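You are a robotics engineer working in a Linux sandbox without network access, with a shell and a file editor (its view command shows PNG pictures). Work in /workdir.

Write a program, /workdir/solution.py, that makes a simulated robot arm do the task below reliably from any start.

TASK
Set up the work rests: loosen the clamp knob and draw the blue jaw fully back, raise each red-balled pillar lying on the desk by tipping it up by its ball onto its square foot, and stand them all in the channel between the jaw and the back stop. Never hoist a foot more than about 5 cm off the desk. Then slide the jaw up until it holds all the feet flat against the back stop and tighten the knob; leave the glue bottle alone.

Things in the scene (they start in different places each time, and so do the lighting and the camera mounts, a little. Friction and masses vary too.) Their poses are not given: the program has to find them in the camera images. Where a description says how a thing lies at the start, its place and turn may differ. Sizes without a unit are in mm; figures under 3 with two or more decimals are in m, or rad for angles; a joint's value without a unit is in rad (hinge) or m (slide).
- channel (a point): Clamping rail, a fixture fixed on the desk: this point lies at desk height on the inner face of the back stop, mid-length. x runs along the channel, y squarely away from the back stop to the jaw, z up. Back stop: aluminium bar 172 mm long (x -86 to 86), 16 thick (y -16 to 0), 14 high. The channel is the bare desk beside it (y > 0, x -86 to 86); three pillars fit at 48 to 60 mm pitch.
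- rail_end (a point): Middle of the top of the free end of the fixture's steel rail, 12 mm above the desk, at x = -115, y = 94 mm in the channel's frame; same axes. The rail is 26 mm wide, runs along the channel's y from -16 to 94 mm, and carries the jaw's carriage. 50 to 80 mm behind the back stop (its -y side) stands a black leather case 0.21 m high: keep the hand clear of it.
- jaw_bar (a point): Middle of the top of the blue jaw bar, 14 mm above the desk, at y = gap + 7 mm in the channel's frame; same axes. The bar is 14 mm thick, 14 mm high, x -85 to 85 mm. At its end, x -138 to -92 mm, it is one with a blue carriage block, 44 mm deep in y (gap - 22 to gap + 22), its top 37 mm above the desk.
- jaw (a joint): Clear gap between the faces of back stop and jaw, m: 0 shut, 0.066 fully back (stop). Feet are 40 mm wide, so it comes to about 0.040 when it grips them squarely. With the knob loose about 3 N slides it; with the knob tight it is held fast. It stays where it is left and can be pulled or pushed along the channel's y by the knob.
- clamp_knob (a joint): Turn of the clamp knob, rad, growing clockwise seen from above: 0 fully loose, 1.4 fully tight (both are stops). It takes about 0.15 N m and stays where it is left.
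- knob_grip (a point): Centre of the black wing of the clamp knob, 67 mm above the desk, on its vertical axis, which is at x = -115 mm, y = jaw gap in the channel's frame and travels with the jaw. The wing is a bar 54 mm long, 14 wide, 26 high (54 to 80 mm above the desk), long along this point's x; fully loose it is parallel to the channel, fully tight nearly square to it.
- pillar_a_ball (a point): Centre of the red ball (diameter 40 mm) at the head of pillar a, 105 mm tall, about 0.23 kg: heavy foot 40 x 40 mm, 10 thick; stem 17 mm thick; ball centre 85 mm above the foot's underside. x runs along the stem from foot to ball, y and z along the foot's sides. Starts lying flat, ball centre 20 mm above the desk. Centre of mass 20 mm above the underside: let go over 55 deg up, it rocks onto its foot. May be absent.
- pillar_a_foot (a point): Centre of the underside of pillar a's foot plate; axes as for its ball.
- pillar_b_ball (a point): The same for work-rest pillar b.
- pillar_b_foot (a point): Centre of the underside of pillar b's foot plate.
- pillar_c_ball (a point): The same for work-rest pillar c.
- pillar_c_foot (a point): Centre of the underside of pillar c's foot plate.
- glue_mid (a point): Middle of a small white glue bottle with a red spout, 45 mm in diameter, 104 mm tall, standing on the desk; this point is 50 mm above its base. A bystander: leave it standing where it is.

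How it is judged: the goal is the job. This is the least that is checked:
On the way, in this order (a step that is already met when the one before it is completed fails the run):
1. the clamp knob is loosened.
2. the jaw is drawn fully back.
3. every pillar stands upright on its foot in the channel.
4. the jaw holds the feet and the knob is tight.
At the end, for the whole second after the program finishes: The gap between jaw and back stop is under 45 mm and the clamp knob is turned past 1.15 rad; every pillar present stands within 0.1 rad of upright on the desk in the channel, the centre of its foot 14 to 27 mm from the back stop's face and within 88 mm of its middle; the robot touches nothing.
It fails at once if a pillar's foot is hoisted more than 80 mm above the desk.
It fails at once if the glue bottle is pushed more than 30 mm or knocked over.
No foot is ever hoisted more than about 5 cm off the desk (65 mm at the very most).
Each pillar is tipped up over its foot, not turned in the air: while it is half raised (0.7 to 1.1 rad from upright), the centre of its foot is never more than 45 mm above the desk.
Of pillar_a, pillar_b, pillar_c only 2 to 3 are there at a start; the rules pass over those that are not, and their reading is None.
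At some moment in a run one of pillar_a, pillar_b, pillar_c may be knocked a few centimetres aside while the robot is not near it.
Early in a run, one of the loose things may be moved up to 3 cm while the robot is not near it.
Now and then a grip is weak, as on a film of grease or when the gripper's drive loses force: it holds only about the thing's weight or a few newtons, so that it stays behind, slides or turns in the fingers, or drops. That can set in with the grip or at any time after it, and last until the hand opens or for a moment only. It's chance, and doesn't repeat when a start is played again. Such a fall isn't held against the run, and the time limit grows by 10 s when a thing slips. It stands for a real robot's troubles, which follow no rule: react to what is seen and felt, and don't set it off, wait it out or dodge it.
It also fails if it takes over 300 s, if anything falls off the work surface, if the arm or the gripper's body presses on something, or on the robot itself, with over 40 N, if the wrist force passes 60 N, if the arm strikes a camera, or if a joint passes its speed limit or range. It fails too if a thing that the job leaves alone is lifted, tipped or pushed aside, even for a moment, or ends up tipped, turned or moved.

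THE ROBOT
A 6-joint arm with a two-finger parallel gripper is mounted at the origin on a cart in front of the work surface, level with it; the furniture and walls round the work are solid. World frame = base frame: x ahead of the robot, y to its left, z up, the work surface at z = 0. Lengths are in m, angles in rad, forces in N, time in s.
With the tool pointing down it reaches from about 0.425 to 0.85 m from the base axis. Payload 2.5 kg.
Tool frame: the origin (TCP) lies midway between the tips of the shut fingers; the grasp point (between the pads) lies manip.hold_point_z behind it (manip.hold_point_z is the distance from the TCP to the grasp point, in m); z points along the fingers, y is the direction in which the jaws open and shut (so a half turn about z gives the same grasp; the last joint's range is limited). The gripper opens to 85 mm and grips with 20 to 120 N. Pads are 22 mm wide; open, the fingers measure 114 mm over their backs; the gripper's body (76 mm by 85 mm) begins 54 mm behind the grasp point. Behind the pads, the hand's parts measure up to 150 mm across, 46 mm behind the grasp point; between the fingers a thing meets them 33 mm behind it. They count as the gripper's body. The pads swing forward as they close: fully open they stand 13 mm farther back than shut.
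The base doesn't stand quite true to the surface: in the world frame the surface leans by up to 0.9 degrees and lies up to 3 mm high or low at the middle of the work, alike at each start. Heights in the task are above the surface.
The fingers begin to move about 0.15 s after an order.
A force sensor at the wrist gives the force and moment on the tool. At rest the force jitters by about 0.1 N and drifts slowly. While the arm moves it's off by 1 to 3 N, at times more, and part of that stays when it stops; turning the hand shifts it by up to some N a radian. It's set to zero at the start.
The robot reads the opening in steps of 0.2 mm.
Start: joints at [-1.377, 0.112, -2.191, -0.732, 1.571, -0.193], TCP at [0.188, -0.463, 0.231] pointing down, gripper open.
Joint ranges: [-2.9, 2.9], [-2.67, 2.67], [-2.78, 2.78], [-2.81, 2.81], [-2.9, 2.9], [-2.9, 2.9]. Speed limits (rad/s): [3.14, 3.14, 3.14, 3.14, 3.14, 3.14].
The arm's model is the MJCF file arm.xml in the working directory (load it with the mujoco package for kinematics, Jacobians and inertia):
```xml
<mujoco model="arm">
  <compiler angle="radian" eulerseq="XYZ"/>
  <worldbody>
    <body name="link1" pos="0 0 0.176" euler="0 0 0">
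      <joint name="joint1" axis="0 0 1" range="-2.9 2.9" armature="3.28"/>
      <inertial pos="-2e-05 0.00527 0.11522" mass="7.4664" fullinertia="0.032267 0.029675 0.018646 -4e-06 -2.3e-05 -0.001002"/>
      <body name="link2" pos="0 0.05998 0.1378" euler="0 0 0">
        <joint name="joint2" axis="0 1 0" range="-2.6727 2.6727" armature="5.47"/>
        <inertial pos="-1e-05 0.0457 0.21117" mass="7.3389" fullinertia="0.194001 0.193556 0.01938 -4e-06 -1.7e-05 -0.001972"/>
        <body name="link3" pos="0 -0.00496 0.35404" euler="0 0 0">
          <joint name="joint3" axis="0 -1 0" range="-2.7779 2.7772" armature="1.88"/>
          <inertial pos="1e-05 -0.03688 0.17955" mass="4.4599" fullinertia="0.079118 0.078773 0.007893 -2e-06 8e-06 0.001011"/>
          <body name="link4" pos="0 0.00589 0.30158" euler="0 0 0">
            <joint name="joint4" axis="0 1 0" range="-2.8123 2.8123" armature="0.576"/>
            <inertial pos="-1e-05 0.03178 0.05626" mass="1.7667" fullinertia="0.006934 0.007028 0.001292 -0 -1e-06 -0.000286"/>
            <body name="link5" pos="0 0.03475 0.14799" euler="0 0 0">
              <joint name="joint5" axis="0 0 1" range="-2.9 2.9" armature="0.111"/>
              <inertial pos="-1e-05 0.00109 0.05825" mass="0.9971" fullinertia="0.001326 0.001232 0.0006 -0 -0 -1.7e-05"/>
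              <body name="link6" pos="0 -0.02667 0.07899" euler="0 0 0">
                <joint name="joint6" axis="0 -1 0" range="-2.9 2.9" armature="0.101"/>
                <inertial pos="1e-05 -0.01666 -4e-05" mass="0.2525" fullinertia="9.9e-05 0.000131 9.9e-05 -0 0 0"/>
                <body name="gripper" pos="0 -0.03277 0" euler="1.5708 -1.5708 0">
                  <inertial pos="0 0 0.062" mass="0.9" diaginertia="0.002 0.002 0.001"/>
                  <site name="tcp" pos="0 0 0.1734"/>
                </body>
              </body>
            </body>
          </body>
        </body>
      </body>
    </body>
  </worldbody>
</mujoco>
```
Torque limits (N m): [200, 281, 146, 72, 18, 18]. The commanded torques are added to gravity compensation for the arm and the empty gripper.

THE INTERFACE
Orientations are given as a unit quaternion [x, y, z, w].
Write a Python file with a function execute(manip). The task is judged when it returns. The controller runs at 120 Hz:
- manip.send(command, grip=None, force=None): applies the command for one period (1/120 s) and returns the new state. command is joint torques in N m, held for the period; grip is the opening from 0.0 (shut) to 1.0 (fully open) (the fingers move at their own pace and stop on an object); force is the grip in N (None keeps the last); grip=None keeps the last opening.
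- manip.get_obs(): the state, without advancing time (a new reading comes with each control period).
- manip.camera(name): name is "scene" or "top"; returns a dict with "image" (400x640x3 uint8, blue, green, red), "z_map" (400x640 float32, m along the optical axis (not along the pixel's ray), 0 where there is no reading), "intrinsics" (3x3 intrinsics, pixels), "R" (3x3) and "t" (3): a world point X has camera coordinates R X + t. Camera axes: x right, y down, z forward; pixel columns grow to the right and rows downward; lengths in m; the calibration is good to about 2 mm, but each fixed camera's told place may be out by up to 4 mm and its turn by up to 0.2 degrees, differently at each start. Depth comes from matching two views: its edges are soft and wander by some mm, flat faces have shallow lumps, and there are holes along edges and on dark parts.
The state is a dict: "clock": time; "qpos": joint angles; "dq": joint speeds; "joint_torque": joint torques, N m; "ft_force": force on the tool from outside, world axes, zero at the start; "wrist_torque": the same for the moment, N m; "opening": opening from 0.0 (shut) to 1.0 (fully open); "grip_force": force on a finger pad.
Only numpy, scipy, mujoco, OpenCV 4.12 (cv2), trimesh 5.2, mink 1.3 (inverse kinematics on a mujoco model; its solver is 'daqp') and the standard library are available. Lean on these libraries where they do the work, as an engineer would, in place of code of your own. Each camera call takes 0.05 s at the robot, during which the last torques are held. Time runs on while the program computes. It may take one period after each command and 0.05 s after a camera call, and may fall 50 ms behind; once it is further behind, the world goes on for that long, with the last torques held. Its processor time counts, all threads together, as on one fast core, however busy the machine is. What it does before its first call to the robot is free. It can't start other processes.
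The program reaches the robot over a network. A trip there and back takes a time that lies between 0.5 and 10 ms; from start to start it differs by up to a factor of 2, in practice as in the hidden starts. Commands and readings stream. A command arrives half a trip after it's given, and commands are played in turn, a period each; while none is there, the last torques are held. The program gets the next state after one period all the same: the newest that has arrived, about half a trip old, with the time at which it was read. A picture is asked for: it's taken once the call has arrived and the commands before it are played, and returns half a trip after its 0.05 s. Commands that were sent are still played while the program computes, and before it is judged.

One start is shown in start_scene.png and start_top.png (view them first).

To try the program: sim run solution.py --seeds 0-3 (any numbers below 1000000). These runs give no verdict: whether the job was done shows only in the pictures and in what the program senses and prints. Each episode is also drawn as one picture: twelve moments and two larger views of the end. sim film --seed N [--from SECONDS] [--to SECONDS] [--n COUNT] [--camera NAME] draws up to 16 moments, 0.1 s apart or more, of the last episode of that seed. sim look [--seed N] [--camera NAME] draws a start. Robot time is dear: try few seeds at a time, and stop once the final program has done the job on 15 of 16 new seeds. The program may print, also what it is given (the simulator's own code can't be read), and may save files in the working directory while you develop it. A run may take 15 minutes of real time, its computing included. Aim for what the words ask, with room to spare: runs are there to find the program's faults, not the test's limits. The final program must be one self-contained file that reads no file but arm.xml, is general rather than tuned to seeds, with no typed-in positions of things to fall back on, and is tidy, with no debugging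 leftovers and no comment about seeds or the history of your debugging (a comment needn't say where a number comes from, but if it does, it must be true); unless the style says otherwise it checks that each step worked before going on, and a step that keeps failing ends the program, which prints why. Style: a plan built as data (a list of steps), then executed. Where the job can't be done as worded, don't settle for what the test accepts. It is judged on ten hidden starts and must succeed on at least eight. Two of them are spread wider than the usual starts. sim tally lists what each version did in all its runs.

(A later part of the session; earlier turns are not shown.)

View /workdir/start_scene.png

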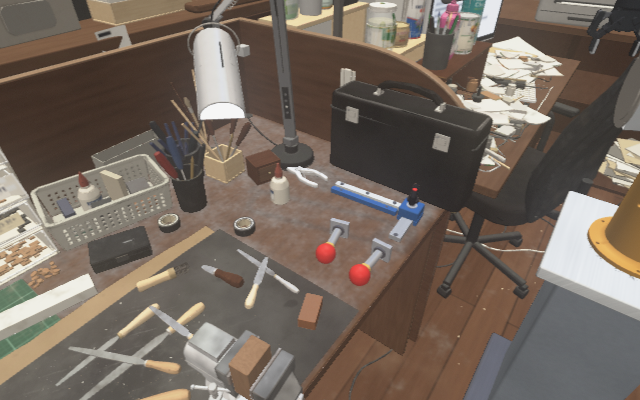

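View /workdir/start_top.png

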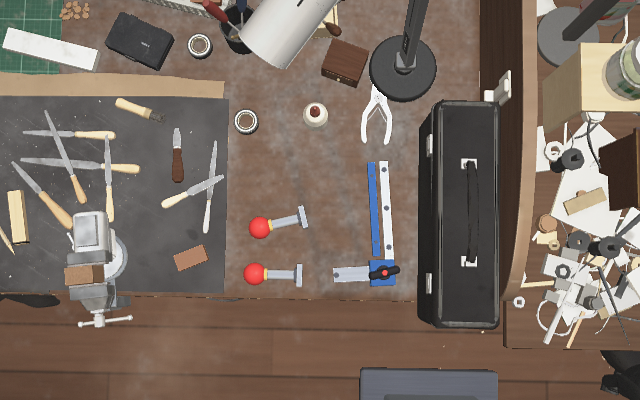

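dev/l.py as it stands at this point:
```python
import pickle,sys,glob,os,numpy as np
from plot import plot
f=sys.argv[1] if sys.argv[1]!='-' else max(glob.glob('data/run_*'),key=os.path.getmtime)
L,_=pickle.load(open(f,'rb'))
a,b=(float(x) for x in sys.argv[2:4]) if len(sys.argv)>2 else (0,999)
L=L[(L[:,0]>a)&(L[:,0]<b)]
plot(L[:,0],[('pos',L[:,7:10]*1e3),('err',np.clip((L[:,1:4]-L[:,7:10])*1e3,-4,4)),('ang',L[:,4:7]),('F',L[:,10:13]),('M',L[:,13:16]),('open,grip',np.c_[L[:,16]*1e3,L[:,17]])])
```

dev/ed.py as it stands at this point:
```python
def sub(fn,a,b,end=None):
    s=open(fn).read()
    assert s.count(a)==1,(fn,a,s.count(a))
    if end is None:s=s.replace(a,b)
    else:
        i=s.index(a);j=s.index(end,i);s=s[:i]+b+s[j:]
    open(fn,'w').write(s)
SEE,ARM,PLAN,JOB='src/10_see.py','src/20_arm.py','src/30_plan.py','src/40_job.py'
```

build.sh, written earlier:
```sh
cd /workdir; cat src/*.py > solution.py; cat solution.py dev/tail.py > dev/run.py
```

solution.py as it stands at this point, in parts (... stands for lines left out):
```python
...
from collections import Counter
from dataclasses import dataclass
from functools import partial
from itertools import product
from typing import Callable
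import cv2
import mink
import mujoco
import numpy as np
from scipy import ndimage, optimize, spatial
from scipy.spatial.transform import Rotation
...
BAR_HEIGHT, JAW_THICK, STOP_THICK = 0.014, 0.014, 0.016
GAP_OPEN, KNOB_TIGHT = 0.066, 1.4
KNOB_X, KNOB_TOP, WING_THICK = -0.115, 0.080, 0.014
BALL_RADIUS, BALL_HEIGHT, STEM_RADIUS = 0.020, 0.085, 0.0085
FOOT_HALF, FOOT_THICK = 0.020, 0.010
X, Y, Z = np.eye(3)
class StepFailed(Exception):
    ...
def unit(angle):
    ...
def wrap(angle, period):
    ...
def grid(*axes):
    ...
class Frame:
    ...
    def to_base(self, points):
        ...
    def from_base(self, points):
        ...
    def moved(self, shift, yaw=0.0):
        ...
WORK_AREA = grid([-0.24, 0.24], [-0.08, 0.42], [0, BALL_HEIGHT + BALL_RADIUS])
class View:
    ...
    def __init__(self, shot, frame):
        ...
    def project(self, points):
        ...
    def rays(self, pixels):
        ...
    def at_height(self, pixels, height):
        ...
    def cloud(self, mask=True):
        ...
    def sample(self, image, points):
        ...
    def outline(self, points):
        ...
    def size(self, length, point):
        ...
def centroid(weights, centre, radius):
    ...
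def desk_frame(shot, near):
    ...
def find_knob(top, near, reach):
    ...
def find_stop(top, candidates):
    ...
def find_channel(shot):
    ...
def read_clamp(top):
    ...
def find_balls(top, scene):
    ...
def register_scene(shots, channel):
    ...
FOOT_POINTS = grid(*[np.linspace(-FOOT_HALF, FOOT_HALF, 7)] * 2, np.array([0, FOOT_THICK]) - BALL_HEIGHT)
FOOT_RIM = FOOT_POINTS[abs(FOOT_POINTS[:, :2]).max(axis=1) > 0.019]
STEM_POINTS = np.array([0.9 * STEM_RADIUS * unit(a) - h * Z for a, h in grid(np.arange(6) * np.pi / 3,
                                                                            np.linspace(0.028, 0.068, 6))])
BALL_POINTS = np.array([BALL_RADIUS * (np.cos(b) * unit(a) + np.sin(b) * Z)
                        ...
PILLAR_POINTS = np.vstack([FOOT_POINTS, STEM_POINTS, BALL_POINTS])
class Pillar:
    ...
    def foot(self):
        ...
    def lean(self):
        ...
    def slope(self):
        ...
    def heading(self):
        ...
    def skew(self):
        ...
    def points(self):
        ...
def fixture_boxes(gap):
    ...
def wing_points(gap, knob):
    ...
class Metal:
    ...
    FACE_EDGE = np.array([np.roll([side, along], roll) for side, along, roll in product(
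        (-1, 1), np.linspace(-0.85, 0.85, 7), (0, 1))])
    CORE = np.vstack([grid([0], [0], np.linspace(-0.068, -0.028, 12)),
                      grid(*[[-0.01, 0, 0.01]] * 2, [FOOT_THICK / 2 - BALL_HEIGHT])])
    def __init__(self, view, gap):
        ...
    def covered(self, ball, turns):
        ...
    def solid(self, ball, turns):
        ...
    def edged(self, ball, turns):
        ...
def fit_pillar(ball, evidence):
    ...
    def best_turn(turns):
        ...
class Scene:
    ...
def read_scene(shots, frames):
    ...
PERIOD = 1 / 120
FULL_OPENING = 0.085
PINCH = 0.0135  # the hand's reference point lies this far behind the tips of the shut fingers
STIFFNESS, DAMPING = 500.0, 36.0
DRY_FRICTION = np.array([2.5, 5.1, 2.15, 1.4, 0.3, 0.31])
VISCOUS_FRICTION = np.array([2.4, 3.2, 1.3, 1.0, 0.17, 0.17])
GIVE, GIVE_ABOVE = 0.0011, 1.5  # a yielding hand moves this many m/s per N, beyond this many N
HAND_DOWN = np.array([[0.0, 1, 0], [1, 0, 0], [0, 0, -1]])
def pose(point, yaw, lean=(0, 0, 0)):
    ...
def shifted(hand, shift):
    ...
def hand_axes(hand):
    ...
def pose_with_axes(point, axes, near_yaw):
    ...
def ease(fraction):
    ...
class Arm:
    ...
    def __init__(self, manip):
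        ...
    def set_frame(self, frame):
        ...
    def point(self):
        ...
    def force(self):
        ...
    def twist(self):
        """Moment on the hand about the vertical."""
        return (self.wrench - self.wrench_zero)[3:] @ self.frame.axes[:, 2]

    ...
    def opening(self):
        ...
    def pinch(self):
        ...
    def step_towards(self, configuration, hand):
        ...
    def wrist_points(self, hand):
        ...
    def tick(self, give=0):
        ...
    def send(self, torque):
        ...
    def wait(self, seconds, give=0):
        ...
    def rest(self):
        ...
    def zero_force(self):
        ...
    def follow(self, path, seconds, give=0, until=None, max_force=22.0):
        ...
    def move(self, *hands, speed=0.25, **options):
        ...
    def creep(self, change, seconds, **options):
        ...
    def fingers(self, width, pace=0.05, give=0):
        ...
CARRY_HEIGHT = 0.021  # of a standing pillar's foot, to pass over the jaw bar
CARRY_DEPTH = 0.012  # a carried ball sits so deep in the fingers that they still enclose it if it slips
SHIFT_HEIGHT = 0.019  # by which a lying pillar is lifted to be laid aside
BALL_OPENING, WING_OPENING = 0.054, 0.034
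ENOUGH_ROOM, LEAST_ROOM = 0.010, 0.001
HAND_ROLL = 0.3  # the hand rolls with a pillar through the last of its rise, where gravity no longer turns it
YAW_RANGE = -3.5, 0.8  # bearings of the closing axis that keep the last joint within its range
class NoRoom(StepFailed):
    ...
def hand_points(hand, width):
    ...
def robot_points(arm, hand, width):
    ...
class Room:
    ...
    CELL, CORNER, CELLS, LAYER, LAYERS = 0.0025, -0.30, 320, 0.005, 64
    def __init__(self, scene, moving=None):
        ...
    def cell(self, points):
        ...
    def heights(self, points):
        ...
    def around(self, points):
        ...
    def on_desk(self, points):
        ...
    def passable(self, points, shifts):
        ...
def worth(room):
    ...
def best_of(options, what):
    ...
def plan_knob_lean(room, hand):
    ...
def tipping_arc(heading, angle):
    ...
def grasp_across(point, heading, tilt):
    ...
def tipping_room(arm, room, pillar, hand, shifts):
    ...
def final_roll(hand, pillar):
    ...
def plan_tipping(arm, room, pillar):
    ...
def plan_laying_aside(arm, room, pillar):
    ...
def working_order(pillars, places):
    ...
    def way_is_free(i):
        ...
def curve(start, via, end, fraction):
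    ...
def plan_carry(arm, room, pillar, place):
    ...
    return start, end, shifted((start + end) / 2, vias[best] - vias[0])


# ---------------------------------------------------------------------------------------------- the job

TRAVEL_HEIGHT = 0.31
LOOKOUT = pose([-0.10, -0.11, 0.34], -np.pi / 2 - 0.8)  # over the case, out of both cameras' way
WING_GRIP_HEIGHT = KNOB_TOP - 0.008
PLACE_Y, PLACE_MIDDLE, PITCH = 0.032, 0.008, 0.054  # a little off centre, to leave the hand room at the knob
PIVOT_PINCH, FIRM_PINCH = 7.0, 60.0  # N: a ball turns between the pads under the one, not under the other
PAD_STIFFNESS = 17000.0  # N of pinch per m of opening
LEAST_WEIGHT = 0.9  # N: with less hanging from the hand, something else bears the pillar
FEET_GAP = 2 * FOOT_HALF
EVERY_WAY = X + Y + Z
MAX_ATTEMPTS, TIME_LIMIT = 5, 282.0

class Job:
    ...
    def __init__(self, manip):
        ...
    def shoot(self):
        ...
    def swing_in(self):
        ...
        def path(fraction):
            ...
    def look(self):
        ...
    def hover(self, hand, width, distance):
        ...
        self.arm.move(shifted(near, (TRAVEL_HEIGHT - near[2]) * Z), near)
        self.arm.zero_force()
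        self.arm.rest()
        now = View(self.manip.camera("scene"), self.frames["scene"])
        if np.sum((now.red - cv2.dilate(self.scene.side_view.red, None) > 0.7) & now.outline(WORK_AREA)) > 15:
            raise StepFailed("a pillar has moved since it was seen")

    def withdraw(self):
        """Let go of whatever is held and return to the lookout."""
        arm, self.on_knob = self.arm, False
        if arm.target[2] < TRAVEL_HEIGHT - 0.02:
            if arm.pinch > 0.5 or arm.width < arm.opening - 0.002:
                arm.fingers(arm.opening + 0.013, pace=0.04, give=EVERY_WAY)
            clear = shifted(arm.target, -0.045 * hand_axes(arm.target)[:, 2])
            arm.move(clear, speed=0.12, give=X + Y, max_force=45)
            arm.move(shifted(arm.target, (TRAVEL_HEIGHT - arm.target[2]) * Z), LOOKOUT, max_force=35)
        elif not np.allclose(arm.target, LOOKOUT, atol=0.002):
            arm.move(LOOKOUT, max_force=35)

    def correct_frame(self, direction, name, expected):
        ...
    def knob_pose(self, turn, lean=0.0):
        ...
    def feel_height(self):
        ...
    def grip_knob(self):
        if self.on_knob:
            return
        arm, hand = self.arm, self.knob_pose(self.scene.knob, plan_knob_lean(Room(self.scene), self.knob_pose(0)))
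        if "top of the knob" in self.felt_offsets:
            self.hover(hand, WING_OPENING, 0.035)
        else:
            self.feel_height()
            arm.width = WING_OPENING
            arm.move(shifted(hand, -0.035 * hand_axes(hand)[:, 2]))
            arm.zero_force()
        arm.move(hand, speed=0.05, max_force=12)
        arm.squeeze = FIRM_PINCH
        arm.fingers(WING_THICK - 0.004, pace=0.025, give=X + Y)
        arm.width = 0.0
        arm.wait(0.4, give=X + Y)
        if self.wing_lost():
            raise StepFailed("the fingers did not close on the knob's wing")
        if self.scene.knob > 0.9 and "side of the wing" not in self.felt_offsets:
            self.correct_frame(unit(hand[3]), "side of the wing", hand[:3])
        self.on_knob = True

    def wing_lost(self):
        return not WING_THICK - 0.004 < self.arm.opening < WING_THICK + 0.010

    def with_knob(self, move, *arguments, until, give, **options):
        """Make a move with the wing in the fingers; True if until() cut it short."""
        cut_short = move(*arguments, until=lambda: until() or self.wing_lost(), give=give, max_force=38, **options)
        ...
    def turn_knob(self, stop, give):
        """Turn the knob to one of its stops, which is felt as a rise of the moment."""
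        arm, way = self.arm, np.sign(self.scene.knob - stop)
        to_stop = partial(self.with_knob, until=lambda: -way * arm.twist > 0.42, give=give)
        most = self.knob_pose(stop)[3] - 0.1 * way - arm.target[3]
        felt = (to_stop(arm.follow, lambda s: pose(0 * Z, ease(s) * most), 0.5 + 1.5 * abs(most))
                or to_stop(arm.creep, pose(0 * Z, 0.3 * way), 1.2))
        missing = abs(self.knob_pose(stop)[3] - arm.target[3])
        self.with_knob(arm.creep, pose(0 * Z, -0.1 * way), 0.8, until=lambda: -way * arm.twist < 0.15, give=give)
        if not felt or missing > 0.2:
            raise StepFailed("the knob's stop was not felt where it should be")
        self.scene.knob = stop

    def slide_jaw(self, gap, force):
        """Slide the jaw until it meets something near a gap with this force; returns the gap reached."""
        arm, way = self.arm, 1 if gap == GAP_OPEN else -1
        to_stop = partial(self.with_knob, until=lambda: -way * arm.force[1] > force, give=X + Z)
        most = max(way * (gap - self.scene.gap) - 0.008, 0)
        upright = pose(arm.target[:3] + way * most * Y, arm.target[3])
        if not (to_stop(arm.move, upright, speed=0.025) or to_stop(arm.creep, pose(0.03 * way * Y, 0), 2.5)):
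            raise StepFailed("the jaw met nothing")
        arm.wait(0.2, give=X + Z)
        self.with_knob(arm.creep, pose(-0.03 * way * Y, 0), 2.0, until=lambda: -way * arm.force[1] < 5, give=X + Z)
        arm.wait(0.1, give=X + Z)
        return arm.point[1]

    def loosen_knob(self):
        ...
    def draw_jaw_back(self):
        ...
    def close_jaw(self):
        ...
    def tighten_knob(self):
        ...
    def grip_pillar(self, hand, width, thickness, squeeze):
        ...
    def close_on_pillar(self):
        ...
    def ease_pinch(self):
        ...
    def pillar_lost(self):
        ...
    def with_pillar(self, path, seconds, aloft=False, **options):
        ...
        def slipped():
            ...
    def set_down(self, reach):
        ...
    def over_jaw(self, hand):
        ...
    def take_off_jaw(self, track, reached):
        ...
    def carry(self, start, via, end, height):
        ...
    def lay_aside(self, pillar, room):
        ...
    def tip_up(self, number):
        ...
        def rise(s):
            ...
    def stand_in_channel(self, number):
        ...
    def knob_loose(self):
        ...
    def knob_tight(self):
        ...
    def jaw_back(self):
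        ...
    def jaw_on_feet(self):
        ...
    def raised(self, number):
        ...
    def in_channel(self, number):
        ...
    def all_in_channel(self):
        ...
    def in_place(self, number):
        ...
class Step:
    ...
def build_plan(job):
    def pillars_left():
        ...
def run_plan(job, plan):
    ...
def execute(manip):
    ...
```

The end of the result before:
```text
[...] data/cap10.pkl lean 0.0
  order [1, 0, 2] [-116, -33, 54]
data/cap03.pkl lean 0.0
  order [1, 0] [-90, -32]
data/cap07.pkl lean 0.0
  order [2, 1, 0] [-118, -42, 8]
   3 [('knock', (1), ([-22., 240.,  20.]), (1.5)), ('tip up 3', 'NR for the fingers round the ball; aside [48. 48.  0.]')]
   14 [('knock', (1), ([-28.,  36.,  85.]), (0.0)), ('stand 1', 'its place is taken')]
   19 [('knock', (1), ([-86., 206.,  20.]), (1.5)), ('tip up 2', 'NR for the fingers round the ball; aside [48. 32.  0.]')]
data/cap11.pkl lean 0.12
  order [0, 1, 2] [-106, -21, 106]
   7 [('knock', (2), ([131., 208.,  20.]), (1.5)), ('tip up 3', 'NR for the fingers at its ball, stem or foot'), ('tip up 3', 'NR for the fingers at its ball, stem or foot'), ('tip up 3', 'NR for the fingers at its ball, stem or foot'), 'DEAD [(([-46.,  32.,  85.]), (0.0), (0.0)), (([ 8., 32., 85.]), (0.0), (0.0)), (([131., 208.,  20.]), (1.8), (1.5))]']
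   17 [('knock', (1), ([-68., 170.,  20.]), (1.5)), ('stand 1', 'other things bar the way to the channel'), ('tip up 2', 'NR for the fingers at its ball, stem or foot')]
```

```bash
cd /workdir; awk 'length>120{print FILENAME": "FNR}' solution.py; md5sum solution.py; sim run solution.py --seeds 300-303 > data/g1.txt; grep -vE "printed" data/g1.txt
```

```text
1bc32961c635d677ce0da3b1b1b49f04  solution.py
seed 300: ran (158.36 s, 3.29 s of it while the program computed)
  peaks (forces smoothed over 0.04 s; joint_speed as a share of its limit): {'wrist_N': 20.6, 'joint_speed': 0.63}
      3.9 s  loosen the knob
     14.2 s  draw the jaw back
     20.5 s  tip up pillar 3
     35.5 s  stand pillar 3 in the channel
     47.0 s  tip up pillar 2
             failed: the fingers have no proper hold
     55.5 s  tip up pillar 2
             failed: there is no room for the fingers round the ball, so it was laid aside first
     67.8 s  tip up pillar 1
     80.8 s  stand pillar 1 in the channel
     92.5 s  tip up pillar 2
    104.5 s  stand pillar 2 in the channel
             failed: the hand met something (7 N)
    120.1 s  draw the jaw back
    130.8 s  stand pillar 2 in the channel
    142.3 s  slide the jaw up to the feet
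    150.6 s  tighten the knob
    Done: 3 pillars clamped, gap 40.0 mm, knob at 1.41 rad.
seed 301: ran (96.81 s, 1.23 s of it while the program computed)
  peaks (forces smoothed over 0.04 s; joint_speed as a share of its limit): {'wrist_N': 20.24, 'joint_speed': 0.63}
      3.8 s  loosen the knob
     14.2 s  draw the jaw back
     20.7 s  tip up pillar 2
     35.3 s  stand pillar 2 in the channel
     46.9 s  tip up pillar 1
     61.6 s  stand pillar 1 in the channel
             failed: the fingers have no proper hold
     69.5 s  stand pillar 1 in the channel
     80.9 s  slide the jaw up to the feet
     89.2 s  tighten the knob
    Done: 2 pillars clamped, gap 39.7 mm, knob at 1.41 rad.
seed 302: ran (87.26 s, 1.15 s of it while the program computed)
  peaks (forces smoothed over 0.04 s; joint_speed as a share of its limit): {'wrist_N': 20.47, 'joint_speed': 0.63}
      3.8 s  loosen the knob
     13.8 s  draw the jaw back
     21.0 s  tip up pillar 1
     33.5 s  stand pillar 1 in the channel
     44.9 s  tip up pillar 2
     59.9 s  stand pillar 2 in the channel
     71.4 s  slide the jaw up to the feet
     79.7 s  tighten the knob
    Done: 2 pillars clamped, gap 40.3 mm, knob at 1.41 rad.
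seed 303: ran (87.54 s, 1.19 s of it while the program computed)
  peaks (forces smoothed over 0.04 s; joint_speed as a share of its limit): {'wrist_N': 20.6, 'joint_speed': 0.63}
      3.8 s  loosen the knob
     14.1 s  draw the jaw back
     20.5 s  tip up pillar 1
     33.9 s  stand pillar 1 in the channel
     45.3 s  tip up pillar 2
     59.9 s  stand pillar 2 in the channel
     71.7 s  slide the jaw up to the feet
     80.0 s  tighten the knob
    Done: 2 pillars clamped, gap 39.8 mm, knob at 1.41 rad.
seed 300 drawn, picture: /workdir/pics/film_41_300.png
seed 301 drawn, picture: /workdir/pics/film_41_301.png
seed 302 drawn, picture: /workdir/pics/film_41_302.png
seed 303 drawn, picture: /workdir/pics/film_41_303.png
4 run
```

```bash
cd /workdir; sim film --seed 300 --from 108.5 --to 119 --n 16 --camera scene; cp $(ls -t pics/part_*_300.png | head -1) data/m.png; sim run solution.py --seeds 304-307 > data/g2.txt; grep -vE "^ +[0-9.]+ s  |printed" data/g2.txt
```

View /workdir/data/m.png

```text
picture: /workdir/pics/part_8_300.png
seed 304: ran (114.94 s, 1.77 s of it while the program computed)
  peaks (forces smoothed over 0.04 s; joint_speed as a share of its limit): {'wrist_N': 20.2, 'joint_speed': 0.63}
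    Done: 3 pillars clamped, gap 39.9 mm, knob at 1.41 rad.
seed 305: ran (94.59 s, 1.43 s of it while the program computed)
  peaks (forces smoothed over 0.04 s; joint_speed as a share of its limit): {'wrist_N': 20.77, 'joint_speed': 0.62}
             failed: the fingers have no proper hold
    Done: 2 pillars clamped, gap 39.9 mm, knob at 1.41 rad.
seed 306: ran (114.3 s, 1.69 s of it while the program computed)
  peaks (forces smoothed over 0.04 s; joint_speed as a share of its limit): {'wrist_N': 20.26, 'joint_speed': 0.63}
    Done: 3 pillars clamped, gap 40.3 mm, knob at 1.41 rad.
seed 307: ran (129.64 s, 2.06 s of it while the program computed)
  peaks (forces smoothed over 0.04 s; joint_speed as a share of its limit): {'wrist_N': 20.02, 'joint_speed': 0.63}
             failed: the knob's stop was not felt where it should be
             failed: the knob's stop was not felt where it should be
    Done: 3 pillars clamped, gap 40.3 mm, knob at 1.42 rad.
seed 304 drawn, picture: /workdir/pics/film_45_304.png
seed 305 drawn, picture: /workdir/pics/film_45_305.png
seed 306 drawn, picture: /workdir/pics/film_45_306.png
seed 307 drawn, picture: /workdir/pics/film_45_307.png
4 run
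```

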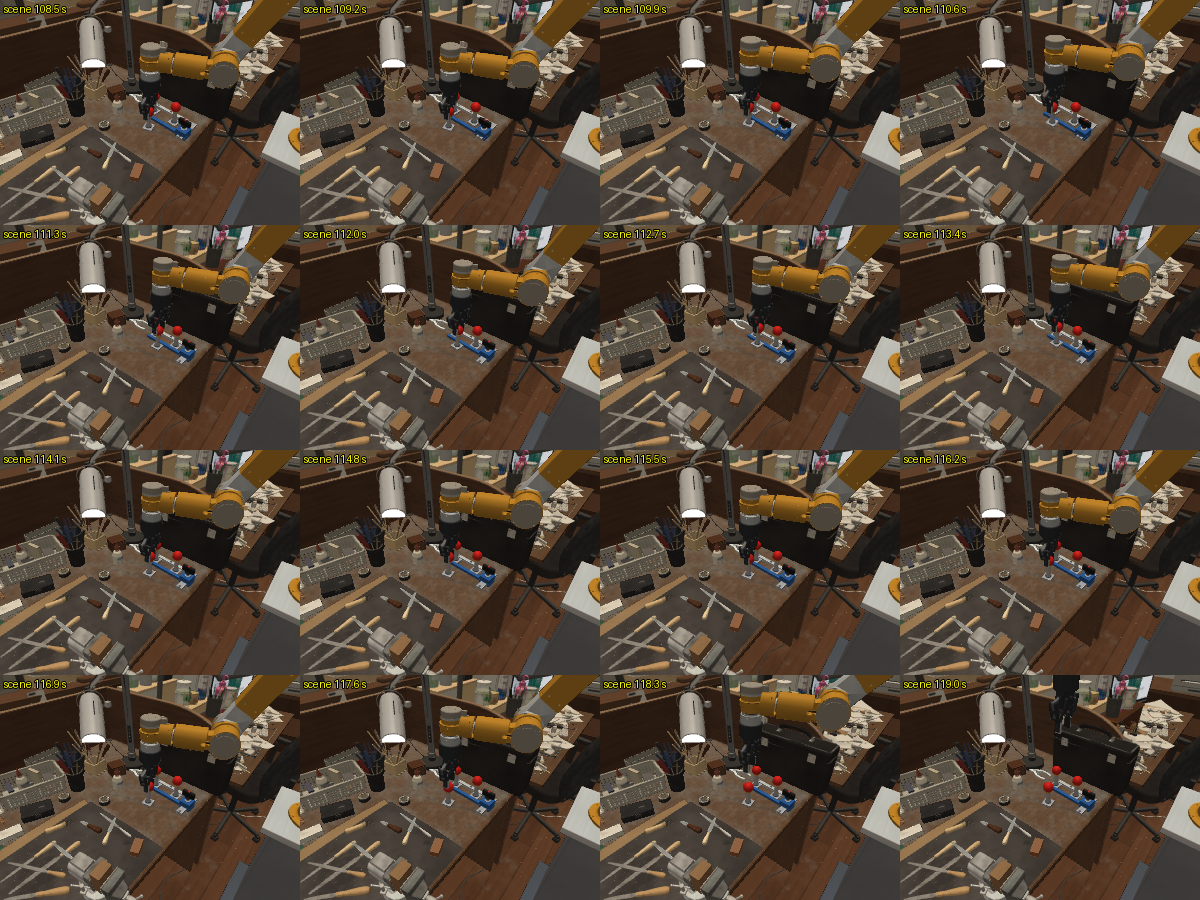

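```bash
cd /workdir; sed -n '/seed 307: /,/Done/p' data/g2.txt; cat > dev/x2.py <<'E'
_bp=build_plan
def build_plan(job):return _bp(job)[:2]
def run_plan(job,plan):
    job.look()
    for s in plan:
        try:s.action()
        except StepFailed as e:print(e);break
E
cat dev/run.py dev/x2.py > dev/x.py
```

```text
seed 307: ran (129.64 s, 2.06 s of it while the program computed)
  peaks (forces smoothed over 0.04 s; joint_speed as a share of its limit): {'wrist_N': 20.02, 'joint_speed': 0.63}
  printed:
      3.8 s  loosen the knob
             failed: the knob's stop was not felt where it should be
     15.1 s  loosen the knob
             failed: the knob's stop was not felt where it should be
     24.1 s  loosen the knob
     30.9 s  draw the jaw back
     37.9 s  tip up pillar 3
     52.1 s  stand pillar 3 in the channel
     63.8 s  tip up pillar 2
     77.9 s  stand pillar 2 in the channel
     89.4 s  tip up pillar 1
    102.1 s  stand pillar 1 in the channel
    113.6 s  slide the jaw up to the feet
    122.0 s  tighten the knob
    Done: 3 pillars clamped, gap 40.3 mm, knob at 1.42 rad.
```

```bash
cd /workdir; sim run dev/x.py --seeds 307; python dev/l.py - 9 16
```

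View /workdir/data/m.png

```text
seed 307: ran (13.44 s, 0.2 s of it while the program computed)
  peaks (forces smoothed over 0.04 s; joint_speed as a share of its limit): {'wrist_N': 19.07, 'joint_speed': 0.61}
  printed:
       see gap 11.8 knob 1.34 [ 85.3 178.3  20.1] h58 l89 s-32| [ -1.2 209.2  20. ] h74 l89 s-16| [-94.6 211.7  20.1] h103 l89 s13|
       see gap 11.8 knob 1.34 [ 85.2 178.3  20.2] h58 l89 s-32| [ 17.1 204.6  20. ] h74 l89 s-16| [-94.6 211.7  20.1] h103 l88 s13|
       room 12.8 cost 3.6 between the knob and the case
       felt top of the knob 2.1
       felt side of the wing 1.4
    the knob's stop was not felt where it should be
    Done: 3 pillars clamped, gap 11.8 mm, knob at 1.34 rad.
    log /workdir/data/run_2246744.pkl
seed 307 drawn, picture: /workdir/pics/film_46_307.png
1 run
```

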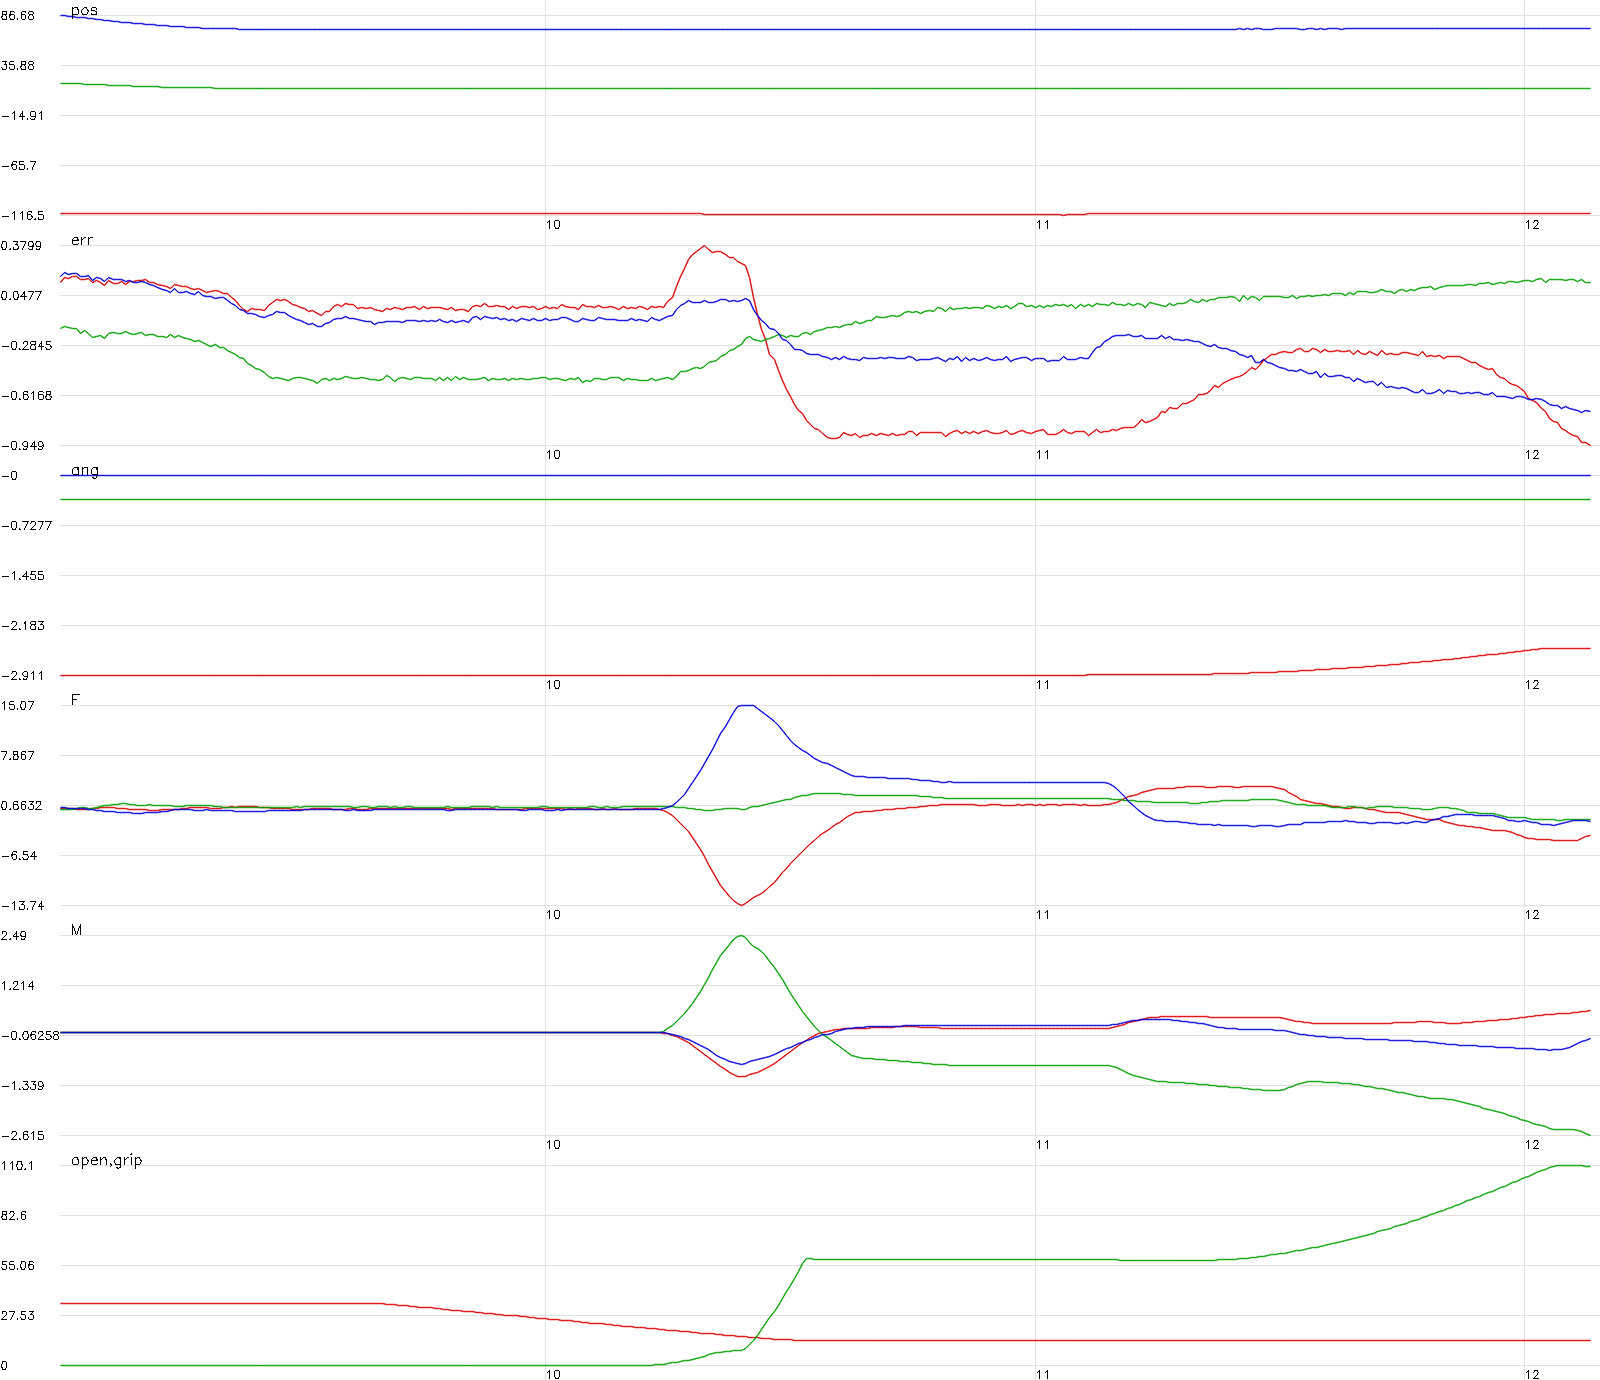

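```bash
cd /workdir; cat > dev/e12.py <<'E'
from ed import *
sub(ARM,'''        """Moment on the hand about the vertical."""
        return (self.wrench - self.wrench_zero)[3:] @ self.frame.axes[:, 2]
''','''        """Moment on the hand about the vertical through its reference point."""
        force, moment = np.split(self.wrench - self.wrench_zero, 2)
        lever = self.frame.to_base(self.point) - self.data.body("gripper").xpos
        return (moment - np.cross(lever, force)) @ self.frame.axes[:, 2]
''')
sub(JOB,"        arm.squeeze = FIRM_PINCH\n        arm.fingers(WING",'''        self.close_on_wing()
        if self.scene.knob > 0.9 and "side of the wing" not in self.felt_offsets:
            self.correct_frame(unit(hand[3]), "side of the wing", hand[:3])
        self.on_knob = True

    def close_on_wing(self):
        arm = self.arm
        arm.squeeze = FIRM_PINCH
        arm.fingers(WING_THICK - 0.004, pace=0.02, give=X + Y)
        arm.width = 0.0
        arm.wait(0.4, give=X + Y)
        if self.wing_lost():
            raise StepFailed("the fingers did not close on the knob's wing")

''',"    def wing_lost")
sub(JOB,"WING_THICK + 0.010","WING_THICK + 0.011")
sub(JOB,"        to_stop = partial(self.with_knob, until=lambda: -way * arm.twist","""        lean = np.hypot(*arm.target[4:])
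        if lean > 0.02:  # the wing would wedge between leaning pads, so they hold it loosely, like a fork
            arm.fingers(WING_THICK + WING_IN_PADS * lean, give=give)
        to_stop = partial(self.with_knob, until=lambda: -way * arm.twist""")
sub(JOB,"        if not (to_stop(arm.move, upright, speed=0.025) or to_stop(arm.creep, pose(0.03 * way * Y, 0), 2.5)):\n","""        stopped = to_stop(arm.move, upright, speed=0.025)
        if arm.width > 0:
            self.close_on_wing()
        if not (stopped or to_stop(arm.creep, pose(0.03 * way * Y, 0), 2.5)):
""")
sub(JOB,"WING_GRIP_HEIGHT = KNOB_TOP - 0.008\n","WING_GRIP_HEIGHT = KNOB_TOP - 0.008\nWING_IN_PADS = KNOB_TOP - WING_GRIP_HEIGHT + PINCH\n")
sub(JOB,"if arm.pinch > 0.5 or arm.width < arm.opening - 0.002:","if arm.pinch > 0.5 or arm.width < WING_OPENING - 0.008:")
E
PYTHONPATH=dev python dev/e12.py; sh build.sh; grep -n -A12 "def withdraw" solution.py; cat dev/run.py dev/x2.py > dev/x.py;  sim run dev/x.py --seeds 3,307 | tee data/o2.txt; python dev/l.py $(grep -o '/workdir/data/run.*pkl' data/o2.txt | tail -1) 9 22
```

View /workdir/data/m.png

```text
860:    def withdraw(self):
861-        """Let go of whatever is held and return to the lookout."""
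862-        arm, self.on_knob = self.arm, False
863-        if arm.target[2] < TRAVEL_HEIGHT - 0.02:
864-            if arm.pinch > 0.5 or arm.width < WING_OPENING - 0.008:
865-                arm.fingers(arm.opening + 0.013, pace=0.04, give=EVERY_WAY)
866-            clear = shifted(arm.target, -0.045 * hand_axes(arm.target)[:, 2])
867-            arm.move(clear, speed=0.12, give=X + Y, max_force=45)
868-            arm.move(shifted(arm.target, (TRAVEL_HEIGHT - arm.target[2]) * Z), LOOKOUT, max_force=35)
869-        elif not np.allclose(arm.target, LOOKOUT, atol=0.002):
870-            arm.move(LOOKOUT, max_force=35)
871-
872-    def correct_frame(self, direction, name, expected):
seed 3: ran (22.34 s, 0.17 s of it while the program computed)
  peaks (forces smoothed over 0.04 s; joint_speed as a share of its limit): {'wrist_N': 22.51, 'joint_speed': 0.61}
  printed:
       see gap 8.2 knob 1.35 [ 47.  204.7  20. ] h73 l89 s-17| [-46.9 236.7  20. ] h101 l89 s11| [-115.4  232.1   20.3] h90 l88 s0|
       see gap 8.2 knob 1.35 [ 47.  204.7  20. ] h73 l89 s-17| [-46.9 236.7  20. ] h101 l89 s11| [-115.4  232.1   20.3] h90 l88 s-0|
       room 13.1 cost 2.8 between the knob and the case
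       felt top of the knob -2.1
       felt side of the wing -0.4
       slid to 67.0
       felt jaw fully back 1.0
    Done: 3 pillars clamped, gap 8.2 mm, knob at 0.00 rad.
    log /workdir/data/run_2247758.pkl
seed 307: ran (22.07 s, 0.24 s of it while the program computed)
  peaks (forces smoothed over 0.04 s; joint_speed as a share of its limit): {'wrist_N': 21.95, 'joint_speed': 0.61}
  printed:
       see gap 11.8 knob 1.34 [ 85.3 178.3  20.1] h58 l89 s-32| [ -1.2 209.2  20. ] h74 l89 s-16| [-94.6 211.7  20.1] h103 l89 s13|
       see gap 11.8 knob 1.34 [ 85.2 178.3  20.1] h58 l89 s-32| [ 17.1 204.6  20.1] h74 l89 s-16| [-94.6 211.7  20.1] h103 l89 s13|
       room 12.8 cost 3.6 between the knob and the case
       felt top of the knob 2.1
       felt side of the wing 1.4
       slid to 63.1
       felt jaw fully back -2.9
    Done: 3 pillars clamped, gap 11.8 mm, knob at 0.00 rad.
    log /workdir/data/run_2247729.pkl
seed 3 drawn, picture: /workdir/pics/film_48_3.png
seed 307 drawn, picture: /workdir/pics/film_48_307.png
2 run
```

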